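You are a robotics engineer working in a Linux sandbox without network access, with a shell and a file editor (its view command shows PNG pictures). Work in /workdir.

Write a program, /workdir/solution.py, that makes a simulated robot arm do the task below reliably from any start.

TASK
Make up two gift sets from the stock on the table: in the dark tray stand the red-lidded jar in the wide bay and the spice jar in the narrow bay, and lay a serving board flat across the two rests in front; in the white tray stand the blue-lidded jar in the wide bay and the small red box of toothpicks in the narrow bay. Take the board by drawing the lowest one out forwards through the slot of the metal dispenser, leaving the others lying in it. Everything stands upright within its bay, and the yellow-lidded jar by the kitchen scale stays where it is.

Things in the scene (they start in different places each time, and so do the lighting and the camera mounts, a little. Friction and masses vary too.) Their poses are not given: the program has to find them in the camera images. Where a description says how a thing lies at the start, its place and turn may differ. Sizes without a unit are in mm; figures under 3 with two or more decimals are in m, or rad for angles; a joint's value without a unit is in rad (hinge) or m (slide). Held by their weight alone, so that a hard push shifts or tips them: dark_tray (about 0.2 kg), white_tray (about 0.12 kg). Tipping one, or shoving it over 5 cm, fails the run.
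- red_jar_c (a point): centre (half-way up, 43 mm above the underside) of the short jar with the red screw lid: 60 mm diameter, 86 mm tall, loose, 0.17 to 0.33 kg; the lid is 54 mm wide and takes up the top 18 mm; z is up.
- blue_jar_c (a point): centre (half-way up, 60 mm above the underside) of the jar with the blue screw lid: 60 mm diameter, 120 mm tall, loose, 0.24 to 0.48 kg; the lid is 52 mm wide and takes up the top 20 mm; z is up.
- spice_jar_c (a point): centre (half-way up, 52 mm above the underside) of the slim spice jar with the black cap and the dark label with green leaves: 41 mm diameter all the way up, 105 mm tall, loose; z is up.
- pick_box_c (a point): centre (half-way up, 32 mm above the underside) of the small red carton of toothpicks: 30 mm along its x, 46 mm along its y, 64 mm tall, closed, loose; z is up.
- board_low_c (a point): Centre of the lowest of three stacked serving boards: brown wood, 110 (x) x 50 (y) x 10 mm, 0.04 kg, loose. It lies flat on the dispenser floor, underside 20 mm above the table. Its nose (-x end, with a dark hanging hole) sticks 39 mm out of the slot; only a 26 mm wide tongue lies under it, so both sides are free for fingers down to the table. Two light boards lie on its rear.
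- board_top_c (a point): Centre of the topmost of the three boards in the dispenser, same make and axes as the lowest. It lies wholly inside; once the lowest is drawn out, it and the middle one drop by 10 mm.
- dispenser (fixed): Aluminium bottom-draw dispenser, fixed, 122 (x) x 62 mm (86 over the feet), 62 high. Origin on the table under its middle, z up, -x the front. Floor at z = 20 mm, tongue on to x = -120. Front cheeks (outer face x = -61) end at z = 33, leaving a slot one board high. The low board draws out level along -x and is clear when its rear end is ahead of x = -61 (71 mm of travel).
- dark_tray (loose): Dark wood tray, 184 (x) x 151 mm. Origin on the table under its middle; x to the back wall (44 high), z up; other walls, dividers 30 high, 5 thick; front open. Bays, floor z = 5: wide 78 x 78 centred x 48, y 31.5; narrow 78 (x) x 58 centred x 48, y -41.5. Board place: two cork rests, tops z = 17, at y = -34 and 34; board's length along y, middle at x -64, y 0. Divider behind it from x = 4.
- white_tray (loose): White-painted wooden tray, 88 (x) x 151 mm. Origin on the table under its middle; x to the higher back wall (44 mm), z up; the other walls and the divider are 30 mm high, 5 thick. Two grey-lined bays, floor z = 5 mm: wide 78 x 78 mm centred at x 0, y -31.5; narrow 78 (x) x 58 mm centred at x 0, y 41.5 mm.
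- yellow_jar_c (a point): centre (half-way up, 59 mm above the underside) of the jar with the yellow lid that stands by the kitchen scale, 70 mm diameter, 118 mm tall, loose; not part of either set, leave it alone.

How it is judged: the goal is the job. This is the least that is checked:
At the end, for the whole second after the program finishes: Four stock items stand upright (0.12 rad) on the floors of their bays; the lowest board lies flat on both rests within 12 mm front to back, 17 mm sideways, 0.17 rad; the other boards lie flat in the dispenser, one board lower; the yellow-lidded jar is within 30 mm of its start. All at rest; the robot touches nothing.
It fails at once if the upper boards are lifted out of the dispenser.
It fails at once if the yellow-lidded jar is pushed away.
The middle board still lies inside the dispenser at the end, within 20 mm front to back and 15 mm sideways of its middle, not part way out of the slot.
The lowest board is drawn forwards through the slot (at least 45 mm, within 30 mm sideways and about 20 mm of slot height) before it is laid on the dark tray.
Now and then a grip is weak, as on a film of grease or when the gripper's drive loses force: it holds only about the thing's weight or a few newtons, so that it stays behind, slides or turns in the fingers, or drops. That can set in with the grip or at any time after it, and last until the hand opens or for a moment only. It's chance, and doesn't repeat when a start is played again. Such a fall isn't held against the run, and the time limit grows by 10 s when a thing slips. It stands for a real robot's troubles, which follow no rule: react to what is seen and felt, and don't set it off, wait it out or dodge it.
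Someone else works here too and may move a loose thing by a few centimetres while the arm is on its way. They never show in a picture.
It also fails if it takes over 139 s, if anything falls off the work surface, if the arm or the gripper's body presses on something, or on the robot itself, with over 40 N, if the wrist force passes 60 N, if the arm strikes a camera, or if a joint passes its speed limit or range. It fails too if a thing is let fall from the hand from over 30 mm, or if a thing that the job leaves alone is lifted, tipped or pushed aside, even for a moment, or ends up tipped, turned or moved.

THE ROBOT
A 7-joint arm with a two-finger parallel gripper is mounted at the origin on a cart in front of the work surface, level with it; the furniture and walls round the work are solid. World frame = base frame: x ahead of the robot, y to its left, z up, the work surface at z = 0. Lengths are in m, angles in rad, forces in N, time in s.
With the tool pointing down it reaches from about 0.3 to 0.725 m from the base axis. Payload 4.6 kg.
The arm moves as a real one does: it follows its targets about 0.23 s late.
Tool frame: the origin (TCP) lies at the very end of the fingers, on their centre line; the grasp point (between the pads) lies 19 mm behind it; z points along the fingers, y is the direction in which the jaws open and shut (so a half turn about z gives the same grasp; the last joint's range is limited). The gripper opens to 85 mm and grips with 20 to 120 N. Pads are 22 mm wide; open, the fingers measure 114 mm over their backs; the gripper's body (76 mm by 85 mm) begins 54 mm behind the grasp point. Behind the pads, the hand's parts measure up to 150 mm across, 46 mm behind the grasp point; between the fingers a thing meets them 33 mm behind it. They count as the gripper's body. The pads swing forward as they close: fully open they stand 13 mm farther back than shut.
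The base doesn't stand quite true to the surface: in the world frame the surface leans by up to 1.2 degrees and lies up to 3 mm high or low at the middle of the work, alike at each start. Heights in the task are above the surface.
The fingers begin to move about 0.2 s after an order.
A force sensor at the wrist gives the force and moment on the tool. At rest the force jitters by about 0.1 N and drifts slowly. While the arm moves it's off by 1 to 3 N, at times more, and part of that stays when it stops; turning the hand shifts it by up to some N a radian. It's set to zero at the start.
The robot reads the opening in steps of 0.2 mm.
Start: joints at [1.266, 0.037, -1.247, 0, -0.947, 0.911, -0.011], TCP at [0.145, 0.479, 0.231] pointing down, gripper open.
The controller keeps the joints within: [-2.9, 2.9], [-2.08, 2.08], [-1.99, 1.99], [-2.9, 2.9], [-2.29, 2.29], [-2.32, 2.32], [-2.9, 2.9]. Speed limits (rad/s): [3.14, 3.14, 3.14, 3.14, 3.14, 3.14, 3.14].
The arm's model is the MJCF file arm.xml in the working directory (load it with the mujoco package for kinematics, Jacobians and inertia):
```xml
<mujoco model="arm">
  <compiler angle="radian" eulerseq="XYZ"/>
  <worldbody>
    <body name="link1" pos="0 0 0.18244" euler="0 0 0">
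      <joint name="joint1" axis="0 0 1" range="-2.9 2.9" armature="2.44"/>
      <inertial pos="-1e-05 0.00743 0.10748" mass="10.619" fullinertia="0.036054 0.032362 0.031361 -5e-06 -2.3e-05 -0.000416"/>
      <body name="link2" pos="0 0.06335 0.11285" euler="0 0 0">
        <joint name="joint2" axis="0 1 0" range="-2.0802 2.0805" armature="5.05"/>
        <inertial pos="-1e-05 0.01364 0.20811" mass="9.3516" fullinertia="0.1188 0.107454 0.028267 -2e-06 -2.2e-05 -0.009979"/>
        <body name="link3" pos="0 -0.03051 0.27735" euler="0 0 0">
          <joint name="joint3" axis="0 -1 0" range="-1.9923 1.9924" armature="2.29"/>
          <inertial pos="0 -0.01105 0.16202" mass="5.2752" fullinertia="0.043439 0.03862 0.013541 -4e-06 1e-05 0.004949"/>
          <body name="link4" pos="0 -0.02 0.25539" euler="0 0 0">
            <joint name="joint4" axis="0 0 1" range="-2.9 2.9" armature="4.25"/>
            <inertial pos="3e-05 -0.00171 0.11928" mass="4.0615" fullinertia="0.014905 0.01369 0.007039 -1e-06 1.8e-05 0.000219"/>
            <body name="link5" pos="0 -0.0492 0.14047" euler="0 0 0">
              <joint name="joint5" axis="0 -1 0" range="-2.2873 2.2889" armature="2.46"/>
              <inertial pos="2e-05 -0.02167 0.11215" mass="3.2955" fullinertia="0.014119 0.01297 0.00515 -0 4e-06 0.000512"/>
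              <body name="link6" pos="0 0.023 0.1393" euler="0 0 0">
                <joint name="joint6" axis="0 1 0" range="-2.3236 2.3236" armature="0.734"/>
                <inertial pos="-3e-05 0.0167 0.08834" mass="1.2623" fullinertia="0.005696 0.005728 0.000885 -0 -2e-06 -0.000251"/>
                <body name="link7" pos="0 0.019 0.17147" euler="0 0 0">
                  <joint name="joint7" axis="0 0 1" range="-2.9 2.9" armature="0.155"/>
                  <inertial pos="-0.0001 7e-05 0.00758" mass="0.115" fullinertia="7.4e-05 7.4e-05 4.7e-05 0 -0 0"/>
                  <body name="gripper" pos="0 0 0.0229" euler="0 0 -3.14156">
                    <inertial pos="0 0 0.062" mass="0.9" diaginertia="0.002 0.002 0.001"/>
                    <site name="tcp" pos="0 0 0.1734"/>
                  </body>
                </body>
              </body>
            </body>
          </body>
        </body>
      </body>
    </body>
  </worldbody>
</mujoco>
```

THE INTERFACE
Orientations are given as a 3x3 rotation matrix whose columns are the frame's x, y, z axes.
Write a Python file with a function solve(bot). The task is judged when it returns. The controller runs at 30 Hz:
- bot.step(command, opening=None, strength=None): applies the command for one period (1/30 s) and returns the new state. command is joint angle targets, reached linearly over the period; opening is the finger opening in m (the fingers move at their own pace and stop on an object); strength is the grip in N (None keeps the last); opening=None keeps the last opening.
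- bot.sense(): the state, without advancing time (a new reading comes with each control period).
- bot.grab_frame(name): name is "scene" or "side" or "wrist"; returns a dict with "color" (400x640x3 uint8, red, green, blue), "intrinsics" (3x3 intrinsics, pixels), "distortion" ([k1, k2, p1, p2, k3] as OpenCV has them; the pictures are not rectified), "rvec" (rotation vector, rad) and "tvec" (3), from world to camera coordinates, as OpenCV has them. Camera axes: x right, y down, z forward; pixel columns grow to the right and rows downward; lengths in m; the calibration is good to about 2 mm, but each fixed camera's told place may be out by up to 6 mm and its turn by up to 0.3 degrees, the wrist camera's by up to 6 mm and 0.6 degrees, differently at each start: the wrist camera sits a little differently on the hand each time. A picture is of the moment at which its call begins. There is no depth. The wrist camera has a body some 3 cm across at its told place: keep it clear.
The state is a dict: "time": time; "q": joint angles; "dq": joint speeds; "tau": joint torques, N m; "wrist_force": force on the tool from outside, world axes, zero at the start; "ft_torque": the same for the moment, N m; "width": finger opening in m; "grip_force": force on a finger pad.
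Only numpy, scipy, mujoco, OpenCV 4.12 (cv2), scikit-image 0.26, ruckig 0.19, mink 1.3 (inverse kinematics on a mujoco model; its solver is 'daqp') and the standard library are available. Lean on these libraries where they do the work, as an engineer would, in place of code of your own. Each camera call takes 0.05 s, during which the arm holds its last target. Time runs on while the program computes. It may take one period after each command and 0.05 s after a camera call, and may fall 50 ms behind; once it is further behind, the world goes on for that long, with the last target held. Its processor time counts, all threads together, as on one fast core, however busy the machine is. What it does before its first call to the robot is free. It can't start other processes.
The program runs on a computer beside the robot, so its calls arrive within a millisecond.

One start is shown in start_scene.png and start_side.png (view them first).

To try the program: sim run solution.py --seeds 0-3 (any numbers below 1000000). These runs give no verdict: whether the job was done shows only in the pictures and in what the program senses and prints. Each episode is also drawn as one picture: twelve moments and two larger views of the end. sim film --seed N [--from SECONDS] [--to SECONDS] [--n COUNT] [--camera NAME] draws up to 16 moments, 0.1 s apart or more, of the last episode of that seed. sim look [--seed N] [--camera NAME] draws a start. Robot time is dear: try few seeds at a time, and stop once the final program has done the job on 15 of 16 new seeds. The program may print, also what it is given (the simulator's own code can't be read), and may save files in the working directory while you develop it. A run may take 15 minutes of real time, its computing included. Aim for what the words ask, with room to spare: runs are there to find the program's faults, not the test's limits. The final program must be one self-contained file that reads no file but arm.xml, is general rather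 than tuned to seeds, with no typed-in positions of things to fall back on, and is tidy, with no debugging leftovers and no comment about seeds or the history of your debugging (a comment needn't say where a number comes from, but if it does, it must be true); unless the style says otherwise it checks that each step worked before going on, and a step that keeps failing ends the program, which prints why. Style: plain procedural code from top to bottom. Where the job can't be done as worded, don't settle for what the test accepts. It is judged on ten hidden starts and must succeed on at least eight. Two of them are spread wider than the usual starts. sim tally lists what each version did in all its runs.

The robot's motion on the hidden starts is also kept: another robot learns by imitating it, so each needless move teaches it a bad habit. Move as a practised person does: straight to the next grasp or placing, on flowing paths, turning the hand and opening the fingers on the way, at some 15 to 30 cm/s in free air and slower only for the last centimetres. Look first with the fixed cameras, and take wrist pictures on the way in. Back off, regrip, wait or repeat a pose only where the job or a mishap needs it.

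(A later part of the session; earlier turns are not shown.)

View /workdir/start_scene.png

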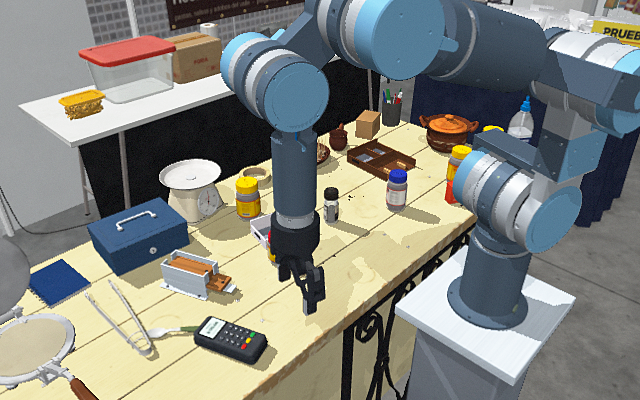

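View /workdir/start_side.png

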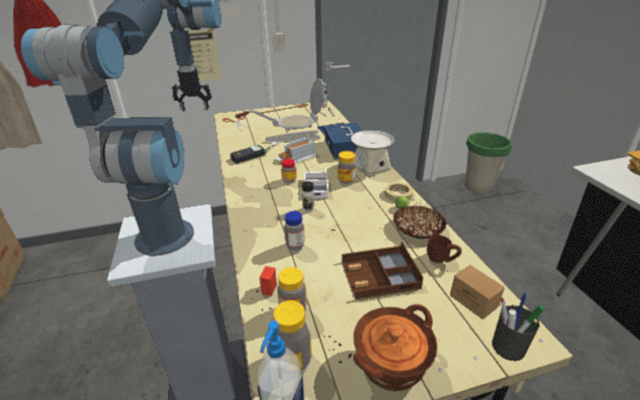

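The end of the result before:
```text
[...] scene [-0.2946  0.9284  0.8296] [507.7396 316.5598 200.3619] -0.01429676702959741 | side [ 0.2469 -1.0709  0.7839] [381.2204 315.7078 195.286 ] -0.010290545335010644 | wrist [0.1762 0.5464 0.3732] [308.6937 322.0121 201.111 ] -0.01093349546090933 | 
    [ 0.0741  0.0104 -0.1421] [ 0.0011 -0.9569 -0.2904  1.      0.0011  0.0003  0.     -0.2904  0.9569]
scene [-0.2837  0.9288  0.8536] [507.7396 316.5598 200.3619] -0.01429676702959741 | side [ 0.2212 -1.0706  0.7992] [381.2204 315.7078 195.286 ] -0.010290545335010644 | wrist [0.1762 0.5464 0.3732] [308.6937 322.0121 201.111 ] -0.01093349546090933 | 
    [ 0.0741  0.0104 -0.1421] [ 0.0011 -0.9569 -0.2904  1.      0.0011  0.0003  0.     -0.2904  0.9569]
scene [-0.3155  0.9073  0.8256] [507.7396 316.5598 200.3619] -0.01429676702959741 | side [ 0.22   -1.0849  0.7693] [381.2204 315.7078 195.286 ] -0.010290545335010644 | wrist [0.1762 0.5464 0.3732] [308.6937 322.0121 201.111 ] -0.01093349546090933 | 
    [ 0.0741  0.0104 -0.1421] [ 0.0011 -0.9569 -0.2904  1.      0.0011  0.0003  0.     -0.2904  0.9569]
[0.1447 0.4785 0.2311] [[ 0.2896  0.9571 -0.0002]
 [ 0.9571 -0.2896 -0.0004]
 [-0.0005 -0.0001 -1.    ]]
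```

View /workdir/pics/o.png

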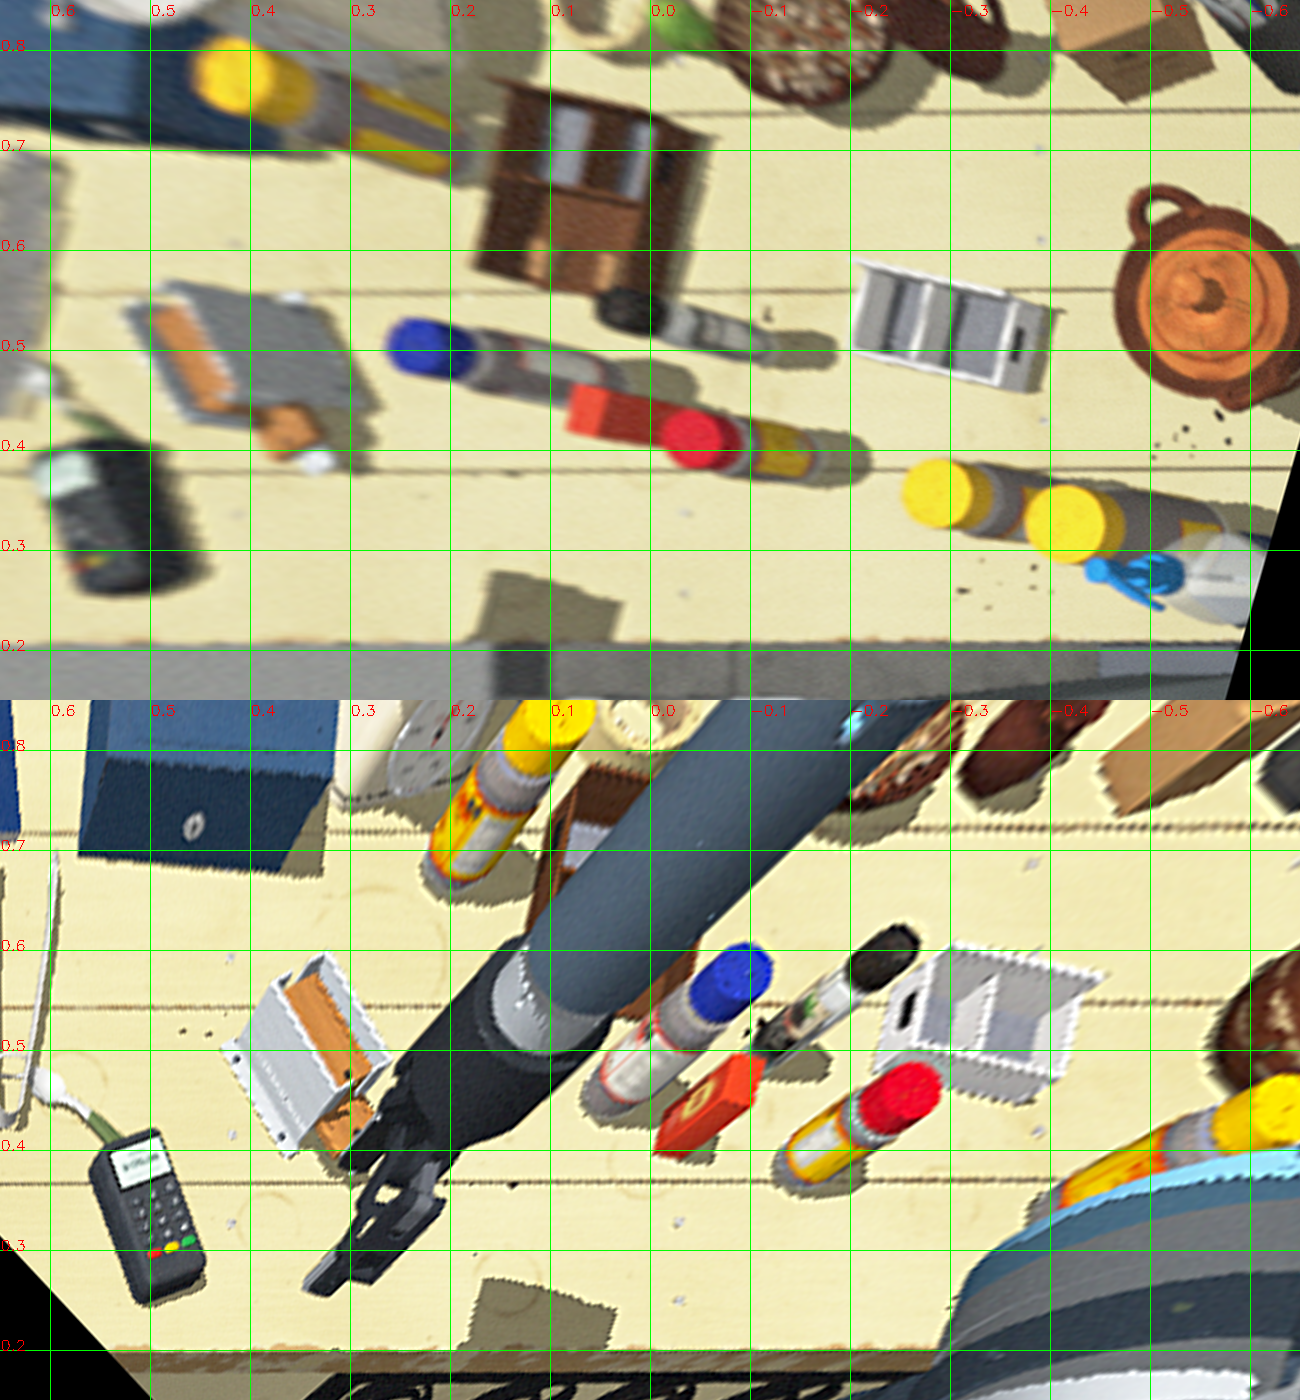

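```bash
cd /workdir; cat > dev/base.py <<'E'
import numpy as np, mujoco, mink, cv2, pickle, os, time
from scipy.spatial.transform import Rotation as Rot
M=mujoco.MjModel.from_xml_path('/workdir/arm.xml')
cfg=mink.Configuration(M)
task=mink.FrameTask('tcp','site',1.0,0.5,lm_damping=1e-4)
post=mink.PostureTask(M,np.array([0,1,1,5,1,1,0])*2e-3)
Q0=np.array([1.266, 0.037, -1.247, 0, -0.947, 0.911, -0.011])
post.set_target(Q0)
lim=[mink.ConfigurationLimit(M)]
def Rdown(yaw):
    c,s=np.cos(yaw),np.sin(yaw)
    return np.array([[c,s,0],[s,-c,0],[0,0,-1.]])
def ik(p,R,q,n=3):
    cfg.update(q);task.set_target(mink.SE3.from_rotation_and_translation(mink.SO3.from_matrix(R),p))
    for _ in range(n):
        cfg.integrate_inplace(mink.solve_ik(cfg,[task,post],1.,'daqp',1e-6,limits=lim),1.)
    return cfg.q.copy()
DD=mujoco.MjData(M)
def fk(q):
    DD.qpos[:]=q;mujoco.mj_kinematics(M,DD);return DD.site_xpos[0].copy(),DD.site_xmat[0].reshape(3,3).copy()
E
cat > dev/t.py <<'E'
exec(open('/workdir/dev/base.py').read())
np.set_printoptions(precision=3,suppress=True,linewidth=150)
print(ik(*fk(Q0),Q0,50))
for z in (0.02,0.15,0.3):
  q=Q0
  for r in (0.5,0.4,0.3,0.25,0.4,0.5,0.6,0.7,0.725,0.76,0.8):
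    p=np.array([r*np.cos(1.2),r*np.sin(1.2),z]);t=time.time();q=ik(p,Rdown(1.2),q,30);print(z,r,q,(fk(q)[0]-p)*1e3,(time.time()-t)/30)
E
python dev/t.py
```

```text
[ 1.266  0.037 -1.247  0.    -0.947  0.911 -0.011]
0.02 0.5 [ 1.189  0.122 -1.616  0.    -0.828  0.576 -0.011] [0.002 0.004 0.004] 8.215904235839844e-05
0.02 0.4 [ 1.186 -0.2   -1.91  -0.    -0.962  0.469 -0.014] [0.004 0.011 0.005] 7.750988006591797e-05
0.02 0.3 [ 1.181 -0.348 -1.992 -0.    -1.498 -0.    -0.019] [0.015 0.039 0.02 ] 8.162657419840495e-05
0.02 0.25 [ 1.177 -0.304 -1.992 -0.    -1.899 -0.445 -0.023] [0.036 0.092 0.053] 8.124510447184244e-05
0.02 0.4 [ 1.186 -0.2   -1.91  -0.    -0.962  0.469 -0.014] [0.004 0.011 0.005] 7.636547088623047e-05
0.02 0.5 [ 1.189  0.122 -1.616  0.    -0.828  0.576 -0.011] [0.002 0.004 0.004] 7.799466451009114e-05
0.02 0.6 [ 1.191  0.432 -1.276  0.    -0.715  0.718 -0.009] [-0.002 -0.004  0.003] 7.541974385579427e-05
0.02 0.7 [ 1.192  0.768 -0.865  0.    -0.572  0.937 -0.008] [-0.008 -0.02   0.001] 7.583300272623698e-05
0.02 0.725 [ 1.192  0.864 -0.742  0.    -0.52   1.015 -0.008] [-0.011 -0.027  0.   ] 7.937749226888021e-05
0.02 0.76 [ 1.193  1.021 -0.542  0.    -0.421  1.158 -0.007] [-0.018 -0.047 -0.002] 7.732709248860677e-05
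0.02 0.8 [ 1.193  1.09  -0.544  0.    -0.01   1.498 -0.007] [ -7.387 -18.612   0.941] 7.883707682291667e-05
0.15 0.5 [ 1.189  0.037 -1.418  0.    -0.921  0.766 -0.011] [0.001 0.002 0.002] 8.986790974934896e-05
0.15 0.4 [ 1.186 -0.278 -1.683 -0.    -1.074  0.663 -0.014] [0.004 0.009 0.005] 7.812182108561198e-05
0.15 0.3 [ 1.181 -0.603 -1.891 -0.    -1.268  0.585 -0.019] [0.006 0.016 0.008] 7.824103037516276e-05
0.15 0.25 [ 1.177 -0.768 -1.973 -0.    -1.385  0.552 -0.023] [0.007 0.019 0.011] 7.611910502115885e-05
0.15 0.4 [ 1.186 -0.278 -1.683 -0.    -1.074  0.663 -0.014] [0.004 0.009 0.005] 8.281866709391276e-05
0.15 0.5 [ 1.189  0.037 -1.418  0.    -0.921  0.766 -0.011] [0.001 0.002 0.002] 7.370313008626302e-05
0.15 0.6 [ 1.191  0.355 -1.096  0.    -0.775  0.916 -0.009] [-0.003 -0.007 -0.001] 7.259051005045572e-05
0.15 0.7 [ 1.192  0.714 -0.686  0.    -0.573  1.169 -0.008] [-0.011 -0.028 -0.007] 9.753704071044922e-05
0.15 0.725 [ 1.192  0.823 -0.556  0.    -0.495  1.267 -0.008] [-0.016 -0.04  -0.011] 7.664362589518229e-05
0.15 0.76 [ 1.193  0.962 -0.43   0.    -0.228  1.521 -0.007] [-1.348 -3.395 -0.59 ] 7.03732172648112e-05
0.15 0.8 [ 1.193  1.689  0.505  0.     0.338  2.293 -0.007] [-19.37  -48.839 -13.576] 7.291634877522786e-05
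0.3 0.5 [ 1.189  0.067 -1.077  0.    -0.941  1.057 -0.011] [-0.001 -0.003 -0.003] 7.082621256510417e-05
0.3 0.4 [ 1.186 -0.23  -1.316 -0.    -1.112  0.943 -0.014] [0.002 0.004 0.001] 7.179578145345052e-05
0.3 0.3 [ 1.181 -0.513 -1.494 -0.    -1.285  0.875 -0.019] [0.004 0.009 0.006] 7.230440775553385e-05
0.3 0.25 [ 1.177 -0.65  -1.56  -0.    -1.376  0.856 -0.023] [0.004 0.011 0.008] 7.045269012451172e-05
0.3 0.4 [ 1.186 -0.23  -1.316 -0.    -1.112  0.943 -0.014] [0.002 0.004 0.001] 6.833076477050782e-05
0.3 0.5 [ 1.189  0.067 -1.077  0.    -0.941  1.057 -0.011] [-0.001 -0.003 -0.003] 6.59783681233724e-05
0.3 0.6 [ 1.191  0.391 -0.764  0.    -0.737  1.249 -0.009] [-0.006 -0.016 -0.011] 7.395744323730468e-05
0.3 0.7 [ 1.192  0.743 -0.451  0.    -0.233  1.714 -0.008] [-2.37  -5.956 -2.603] 7.054805755615234e-05
0.3 0.725 [ 1.192  0.898 -0.372  0.     0.276  2.146 -0.008] [ -4.772 -12.008  -6.401] 7.160504659016927e-05
0.3 0.76 [ 1.193  1.086  0.095  0.    -0.554  1.596 -0.007] [-16.257 -40.914 -22.916] 7.220904032389323e-05
0.3 0.8 [ 1.193  0.283 -1.21   0.    -0.378  1.27  -0.007] [ -71.828 -180.965 -116.882] 7.74065653483073e-05
```

```bash
cd /workdir; cat > dev/survey.py <<'E'
exec(open('/workdir/dev/base.py').read())
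np.set_printoptions(precision=4,suppress=True,linewidth=150)
def solve(bot):
    s=bot.sense();S={'q':s['q'].copy()};p,R=fk(s['q']);S['x']=np.r_[p,np.arctan2(R[1,0],R[0,0])]
    log=[];fr=[]
    def snap(n,tag=''):
        st=bot.sense();f=bot.grab_frame(n);f['name']=n;f['state']=st;f['tag']=tag;fr.append(f)
    def cmd(x,**k):
        S['x']=np.array(x);S['q']=ik(x[:3],Rdown(x[3]),S['q']);s=bot.step(S['q'],**k);log.append((S['q'],S['x'],s));return s
    def go(x,T=None,hold=15,mid=False,**k):
        x=np.array(x,float);x0=S['x'].copy();T=T or max(0.6,np.linalg.norm((x-x0)[:3])/0.2,abs(x-x0)[3]/1.)
        N=int(T*30)
        for i in range(1,N+1):
            u=i/N;cmd(x0+(x-x0)*u**3*(10-15*u+6*u*u),**k)
            if mid and i==N//2+5: snap('wrist','moving')
        for i in range(hold): cmd(x)
    for n in('scene','side','wrist'):snap(n)
    for x in [(.42,.33,.2,.6),(.42,.33,.12,.6),(.42,.33,.12,-.9),(.45,.2,.22,0),(.45,0,.22,0),(.6,.03,.14,0),(.6,.03,.14,1.5),(.6,.03,.14,-1.5),(.45,-.05,.2,0),(.42,-.12,.16,0),(.48,-.28,.14,0),(.48,-.28,.14,1.5),(.48,-.28,.14,-1.5),(.45,-.2,.24,-.4)]:
        if x[2]<.16 and np.linalg.norm(np.array(x[:2])-S['x'][:2])>.02 or S['x'][2]<.15 and np.linalg.norm(np.array(x[:2])-S['x'][:2])>.02:
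            go([*S['x'][:2],.17,S['x'][3]],hold=0);go([*x[:2],.17,x[3]],hold=0,mid=True)
        go(x);snap('wrist')
    snap('scene');snap('side')
    for xy in [(.62,-.2),(.3,-.2),(.32,.05),(.3,.27),(.6,.22)]:
        az=np.arctan2(xy[1],xy[0])
        go([*xy,.2,az],hold=0,opening=0.0);go([*xy,.014,az]);snap('wrist');snap('side');snap('scene')
        f0=bot.sense()['wrist_force'][2];x=S['x'].copy()
        for i in range(150):
            x[2]-=.008/30;s=cmd(x)
            if s['wrist_force'][2]-f0>2.:break
        print('touch',fk(s['q'])[0],x[2],s['wrist_force'][2]-f0,s['width'])
        go([*xy,.2,az],hold=0)
    pickle.dump((fr,log),open('/workdir/data/survey.pkl','wb'))
E
time sim run dev/survey.py --seeds 2; ls pics
cat > dev/t.py <<'E'
import pickle,cv2,numpy as np
fr,log=pickle.load(open('data/survey.pkl','rb'))
w=[f['color'][:,:,::-1] for f in fr if f['name']=='wrist' and f['tag']==''][1:]
cv2.imwrite('pics/a.png',np.vstack([np.hstack(w[i:i+2]) for i in range(0,8,2)]))
cv2.imwrite('pics/b.png',np.vstack([np.hstack(w[i:i+2]) for i in range(8,16,2)]))
E
python dev/t.py
```

View /workdir/pics/a.png

View /workdir/pics/b.png

```text
seed 2: stopped at 43.68 s: the force at the wrist passed 60 N (43.68 s)
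  peaks (forces smoothed over 0.04 s; joint_speed as a share of its limit): {'wrist_N': 60.91, 'joint_speed': 0.64}; upsets: ['red_jar was moved 19 mm at 21.7 s']
  printed:
    touch [ 0.62   -0.2     0.0017] -0.00013333333333333892 11.828955225433505 0.0
    touch [ 0.3017 -0.2012  0.0035] 0.00013333333333332776 32.966184518995725 0.0
seed 2 drawn, picture: /workdir/pics/film_9_2.png
1 run
film_9_2.png
look_1.png
m_scene.png
m_side.png
m_wrist.png
o.png

real	0m51.723s
user	0m0.022s
sys	0m0.013s
Traceback (most recent call last):
  File "/workdir/dev/t.py", line 2, in <module>
    fr,log=pickle.load(open('data/survey.pkl','rb'))
                       ~~~~^^^^^^^^^^^^^^^^^^^^^^^^
FileNotFoundError: [Errno 2] No such file or directory: 'data/survey.pkl'
```

```text
The path /workdir/pics/a.png does not exist. Please provide a valid path.
```

```text
The path /workdir/pics/b.png does not exist. Please provide a valid path.
```

View /workdir/pics/film_9_2.png

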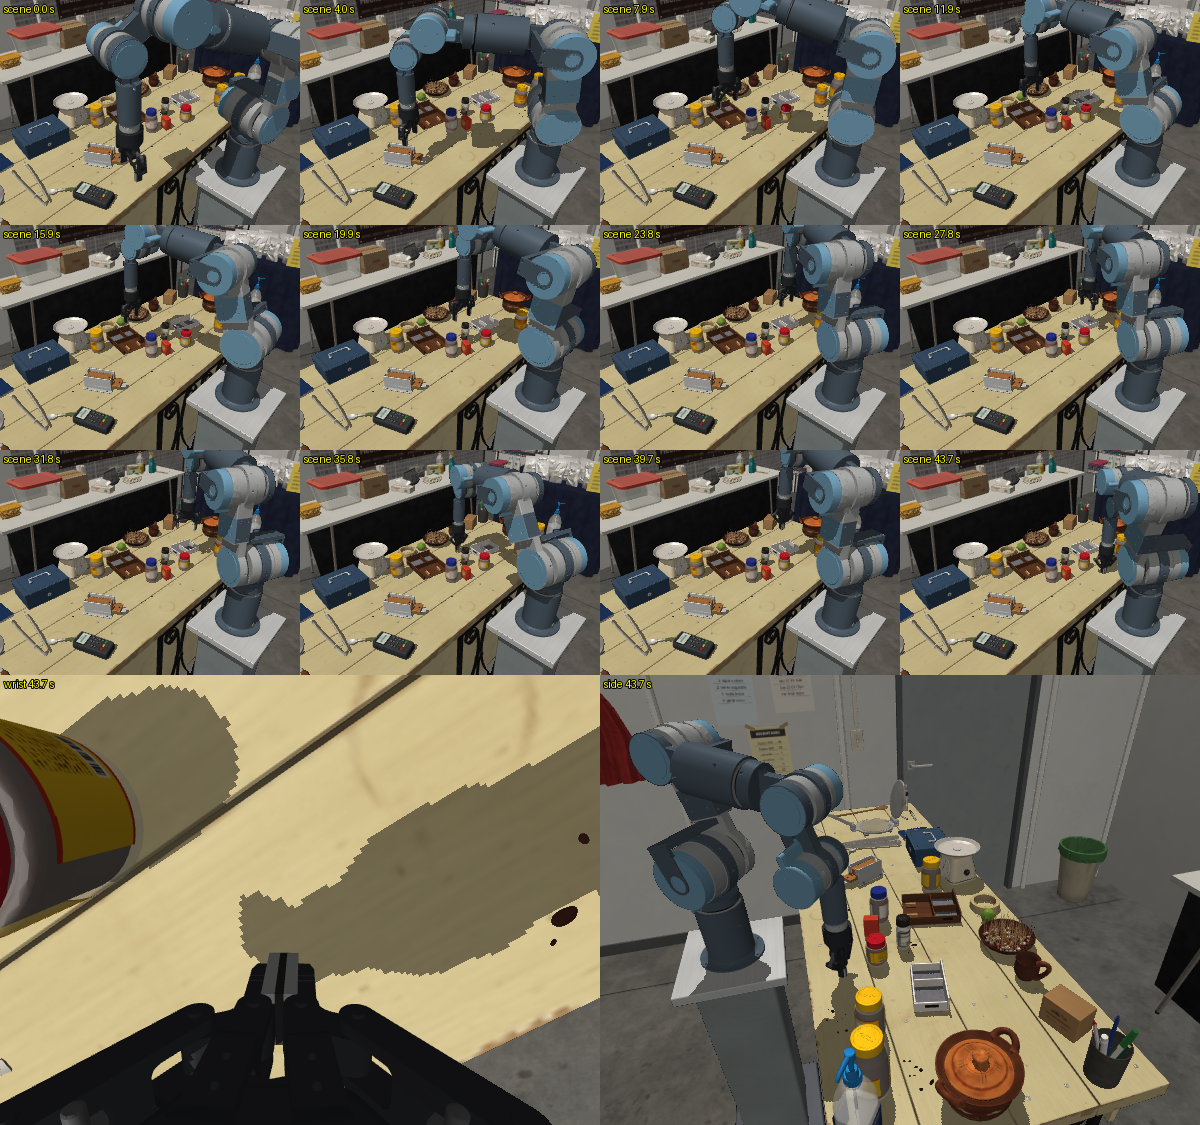

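```bash
cd /workdir; python - <<'E'
s=open('dev/survey.py').read()
s=s.replace("    snap('scene');snap('side')\n","    snap('scene');snap('side');pickle.dump((fr,log),open('/workdir/data/survey.pkl','wb'))\n")
s=s.replace(".014,az]",".009,az]").replace("range(150)","range(300)").replace(".008/30",".0015/30").replace(">2.:break",">1.:break")
s=s.replace("        go([*xy,.2,az],hold=0)\n","        x[2]+=.002;cmd(x);go([*xy,.2,az],hold=0);pickle.dump((fr,log),open('/workdir/data/survey.pkl','wb'))\n")
s=s.replace("(.3,-.2),(.32,.05),(.3,.27),(.6,.22)","(.3,-.2),(.3,.27),(.62,.22)")
open('dev/survey.py','w').write(s)
E
time sim run dev/survey.py --seeds 2; python dev/t.py
```

View /workdir/pics/a.png

View /workdir/pics/b.png

```text
seed 2: ran (74.73 s, 0.12 s of it while the program computed)
  peaks (forces smoothed over 0.04 s; joint_speed as a share of its limit): {'wrist_N': 5.79, 'joint_speed': 0.64}; upsets: ['red_jar was moved 19 mm at 21.7 s']
  printed:
    touch [ 0.62   -0.2     0.0018] 0.0014500000000000257 1.031882928223006 0.0
    touch [ 0.3017 -0.2012  0.0037] 0.001800000000000025 2.504382652481906 0.0
    touch [ 0.3     0.27   -0.0007] -0.0009999999999999742 2.1332945716946217 0.0
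    touch [ 0.62    0.22   -0.0005] -0.0008499999999999741 1.0447419093896309 0.0
seed 2 drawn, picture: /workdir/pics/film_10_2.png
1 run

real	1m2.022s
user	0m0.033s
sys	0m0.004s
```

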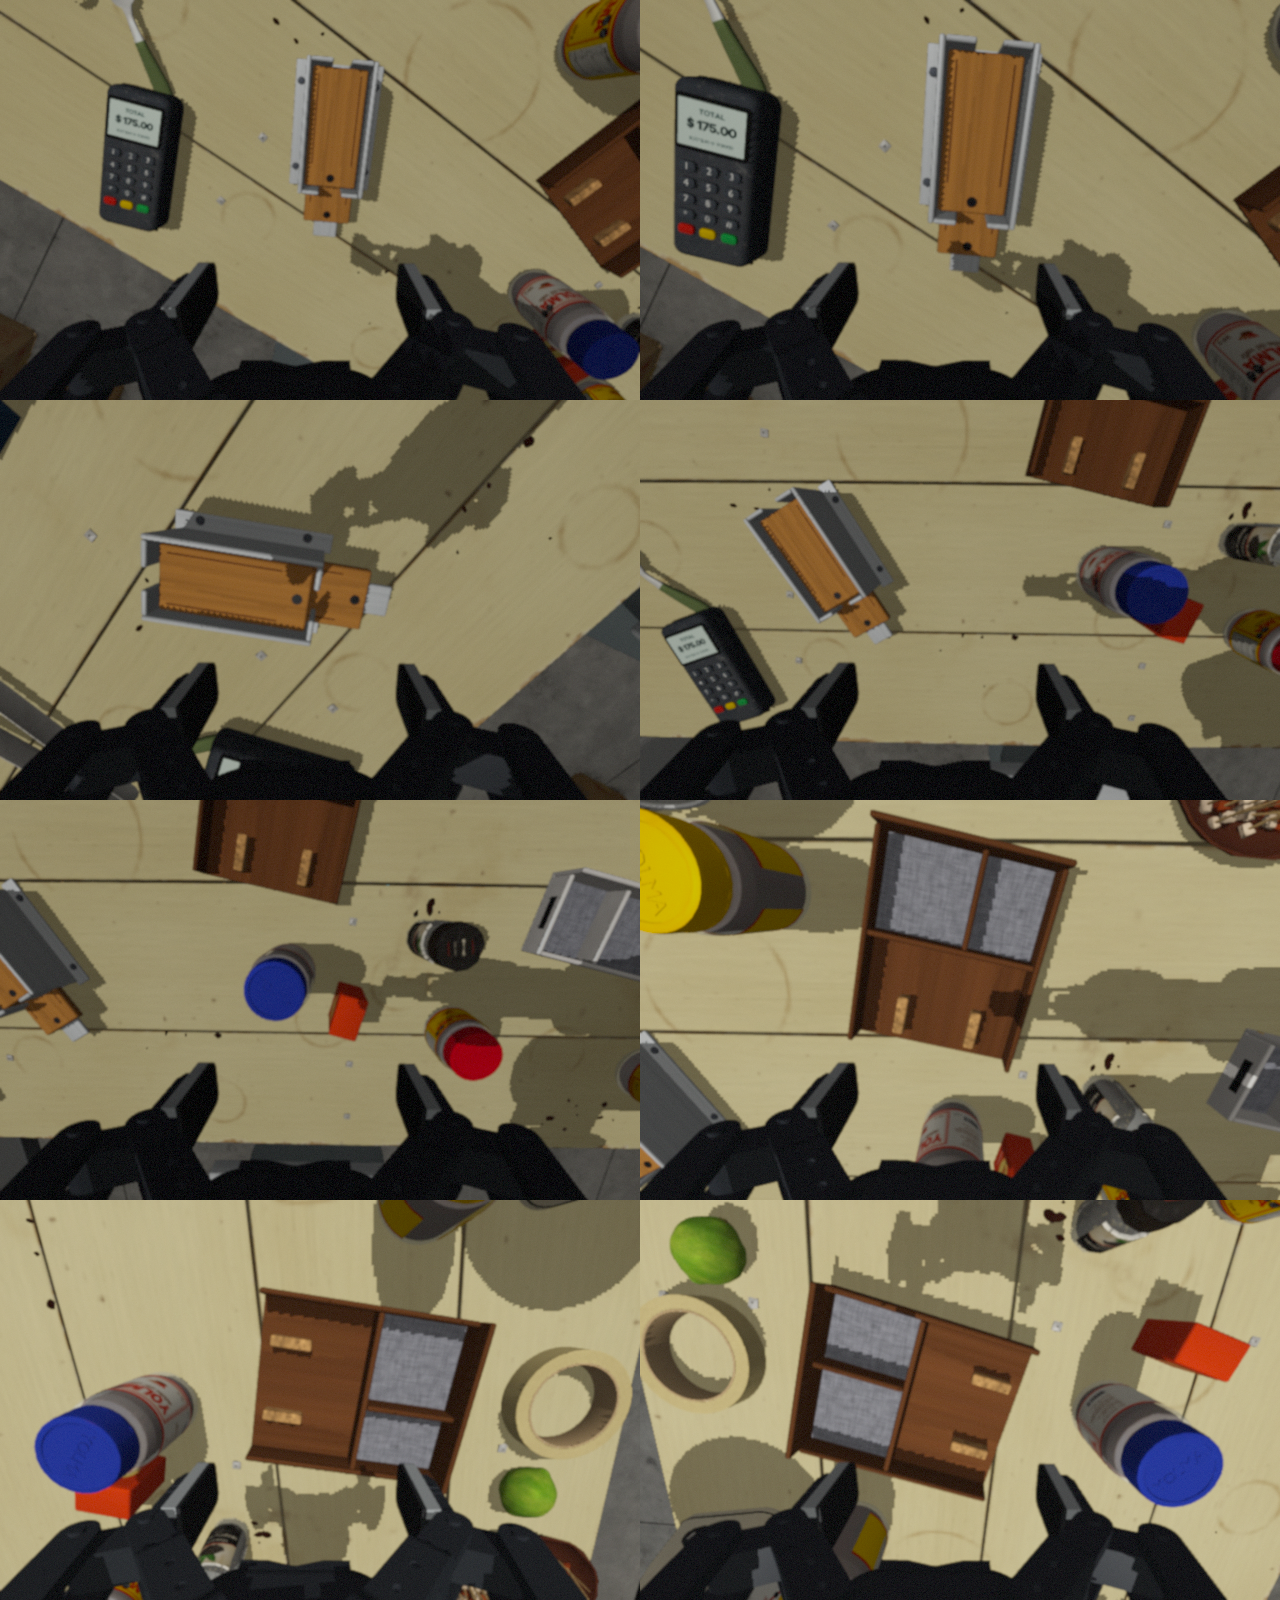

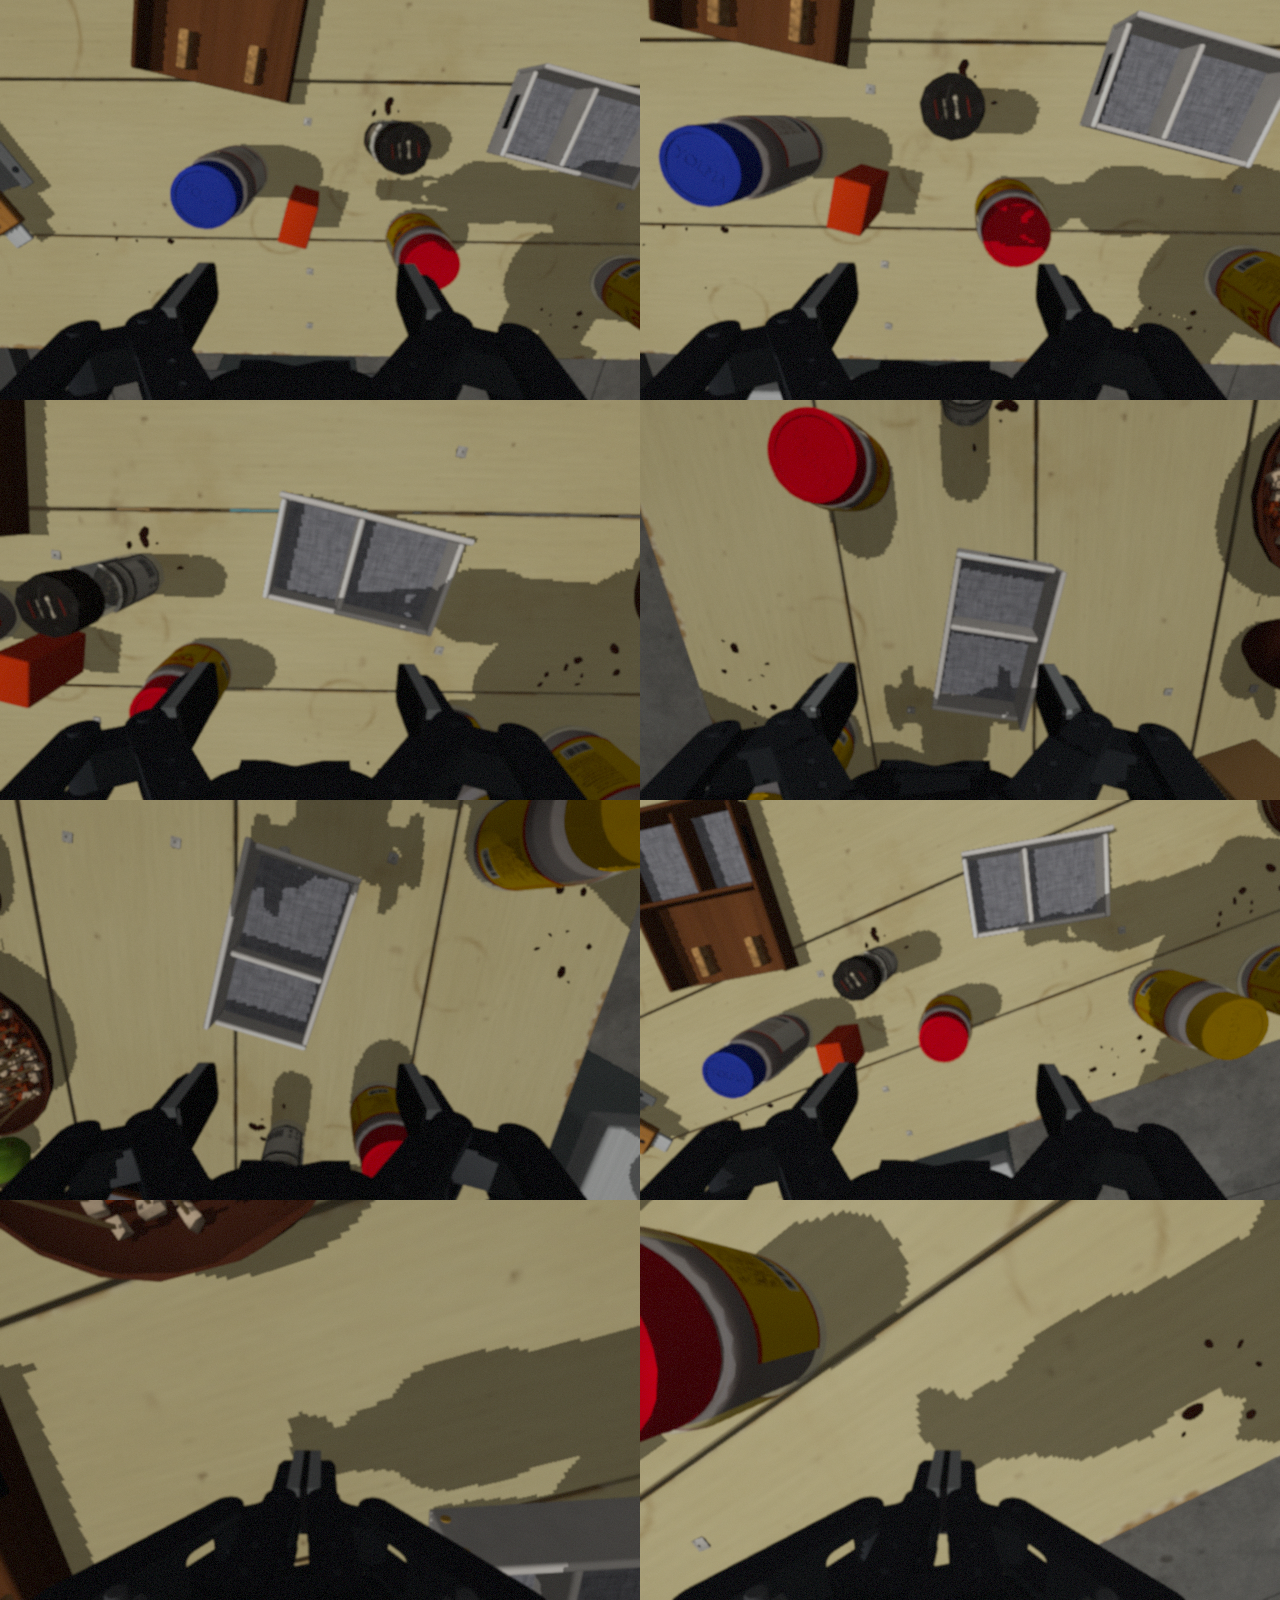

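```bash
cd /workdir; cat > dev/t.py <<'E'
exec(open('/workdir/dev/base.py').read())
np.set_printoptions(precision=4,suppress=True,linewidth=170)
fr,log=pickle.load(open('data/survey.pkl','rb'))
qc=np.array([l[0] for l in log]);q=np.array([l[2]['q'] for l in log]);t=np.array([l[2]['time'] for l in log])
from scipy.optimize import least_squares
from scipy import signal
tt=np.arange(t[0],t[700],0.002)
for j in (0,1,2,6):
    # piecewise target
    T=np.ravel(np.c_[t-1/30+1e-6,t])[1:];V=np.ravel(np.c_[np.r_[qc[0,j],qc[:-1,j]],qc[:,j]])[1:]
    def sim(p):
        u=np.interp(tt-p[0],T,V)-V[0]
        b,a=signal.bilinear([p[1]**2],[1,2*p[2]*p[1],p[1]**2],500)
        return np.interp(t[:700],tt,signal.lfilter(b,a,u)+V[0])-q[:700,j]
    r=least_squares(sim,[.05,12,1]);print(j,r.x,np.abs(r.fun).max())
i=np.argmax(np.abs(q-qc).max(1)*(np.abs(np.array([l[2]['dq'] for l in log])).max(1)<.02));print(q[i],qc[i])
F=np.array([l[2]['wrist_force'] for l in log]);print(F[:900:20])
for f in fr:
    if f['name']=='wrist':
        p,R=fk(f['state']['q']);Rc=cv2.Rodrigues(f['rvec'])[0];c=-Rc.T@f['tvec'];print(f['tag'],f['state']['time'],p,R.T@(c-p),f['state']['width'])
w=[f['color'][:,:,::-1] for f in fr if f['name']=='wrist' and f['tag']==''][1:]
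z=lambda im,x,y,W,H,s:cv2.resize(im[y:y+H,x:x+W],None,fx=s,fy=s,interpolation=cv2.INTER_CUBIC)
g=lambda im:(255*(im/255.)**.6).astype('u1')
cv2.imwrite('pics/a.png',np.vstack([g(z(w[2],120,240,400,160,3)),z(w[2],110,70,300,190,4),z(w[10],220,70,300,190,4)]))
E
python dev/t.py
```

View /workdir/pics/a.png

```text
0 [ 0.0325 11.4275  1.0692] 0.001177380811399318
1 [ 0.0322 11.3906  1.0745] 0.0012440591818466823
2 [ 0.0395 12.5023  1.1479] 0.0018483294128457395
6 [ 0.0251 10.7616  1.0508] 0.0016146720222539601
[ 0.6556  0.1389 -1.2167  0.0001 -0.8881  0.898   0.0553] [ 0.6554  0.1389 -1.2388  0.     -0.8857  0.8782  0.0554]
[[-0.1451 -0.2204  0.1893]
 [-0.4705  0.016   0.2142]
 [ 1.0981 -0.3587 -0.6821]
 [-0.3422 -0.5241  0.0728]
 [-1.1348  0.0307 -1.1289]
 [-0.2915 -0.8662  0.554 ]
 [-0.2928 -0.1478  0.3063]
 [-2.0267 -0.1373 -0.1491]
 [-1.9797 -0.4374 -0.4   ]
 [-1.7456  0.3968 -0.2883]
 [-1.1222 -0.8021 -0.0684]
 [-0.912  -0.8186 -0.298 ]
 [-0.7972 -0.4596 -0.0941]
 [-1.3033 -1.8524  0.0952]
 [-1.4255 -0.5747 -0.1764]
 [-1.8627 -0.8519 -0.4806]
 [-0.474  -0.2809  0.673 ]
 [-0.6665 -0.7274  0.0455]
 [-1.059  -1.1274 -0.22  ]
 [-0.3035  0.6221  0.6988]
 [ 0.5108  0.1874  0.0527]
 [ 0.3252  0.2164  0.2022]
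 [-0.2586  0.0798  0.3977]
 [-0.1912 -1.5486  0.1624]
 [-2.5017  0.2814  0.1286]
 [-2.0998  0.5168  0.0743]
 [-2.0996  0.3125  0.0213]
 [-1.5887  0.301  -0.3781]
 [-2.2308 -0.5359 -0.0558]
 [-1.3068 -0.8898  0.3062]
 [-1.449  -0.729  -0.2166]
 [-1.349  -0.2501  0.5551]
 [-0.897  -0.8462  0.2427]
 [-1.7274 -0.5244 -0.1934]
 [-0.3347 -1.9539 -0.0758]
 [-0.8175 -0.6663  0.7535]
 [-1.158  -0.7259  0.3199]
 [-1.1247 -1.2181  0.6491]
 [-0.9058 -0.336  -0.4967]
 [-0.1519 -0.3516  0.1411]
 [-0.3143 -0.2595  0.153 ]
 [-0.523  -1.0798  0.4214]
 [-1.049  -0.2255  0.779 ]
 [-1.7925 -0.2126  0.7275]
 [-1.9453  0.5297 -0.031 ]]
 0.1 [0.1447 0.4785 0.2312] [ 0.0741  0.0104 -0.142 ] 0.08547
 2.2167 [0.4196 0.3303 0.2001] [ 0.0741  0.0104 -0.142 ] 0.08547
 3.3667 [0.4201 0.3301 0.1207] [ 0.0741  0.0104 -0.142 ] 0.08547
 5.4167 [0.42 0.33 0.12] [ 0.0741  0.0104 -0.142 ] 0.08547
moving 6.6667 [0.4326 0.279  0.1707] [ 0.0741  0.0104 -0.142 ] 0.08547
 8.1167 [0.45   0.1999 0.2196] [ 0.0741  0.0104 -0.142 ] 0.08547
 9.6667 [0.45   0.0007 0.22  ] [ 0.0741  0.0104 -0.142 ] 0.08547
moving 10.85 [0.513  0.0115 0.1718] [ 0.0741  0.0104 -0.142 ] 0.08547
 12.2 [0.6    0.03   0.1403] [ 0.0741  0.0104 -0.142 ] 0.08547
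 14.25 [0.6  0.03 0.14] [ 0.0741  0.0104 -0.142 ] 0.08547
 17.8 [0.6  0.03 0.14] [ 0.0741  0.0104 -0.142 ] 0.08547
moving 19.35 [ 0.5368 -0.0038  0.1713] [ 0.0741  0.0104 -0.142 ] 0.08547
 21.1 [ 0.45   -0.05    0.1999] [ 0.0741  0.0104 -0.142 ] 0.08547
 22.25 [ 0.4203 -0.1195  0.1604] [ 0.0741  0.0104 -0.142 ] 0.08547
moving 23.4667 [ 0.4446 -0.1812  0.171 ] [ 0.0741  0.0104 -0.142 ] 0.08547
 24.8833 [ 0.4801 -0.28    0.1403] [ 0.0741  0.0104 -0.142 ] 0.08547
 26.9333 [ 0.48   -0.2799  0.14  ] [ 0.0741  0.0104 -0.142 ] 0.08547
 30.4833 [ 0.48 -0.28  0.14] [ 0.0741  0.0104 -0.142 ] 0.08547
moving 31.8333 [ 0.4678 -0.248   0.1709] [ 0.0741  0.0104 -0.142 ] 0.08547
 33.3833 [ 0.4499 -0.2     0.2394] [ 0.0741  0.0104 -0.142 ] 0.08547
 35.8333 [ 0.6202 -0.2001  0.0099] [ 0.0741  0.0104 -0.142 ] 0.0
 45.0167 [ 0.3016 -0.2011  0.0111] [ 0.0741  0.0104 -0.142 ] 0.0
 54.7333 [0.3002 0.2701 0.0098] [ 0.0741  0.0104 -0.142 ] 0.0
 65.5833 [0.6202 0.2201 0.0099] [ 0.0741  0.0104 -0.142 ] 0.0
```

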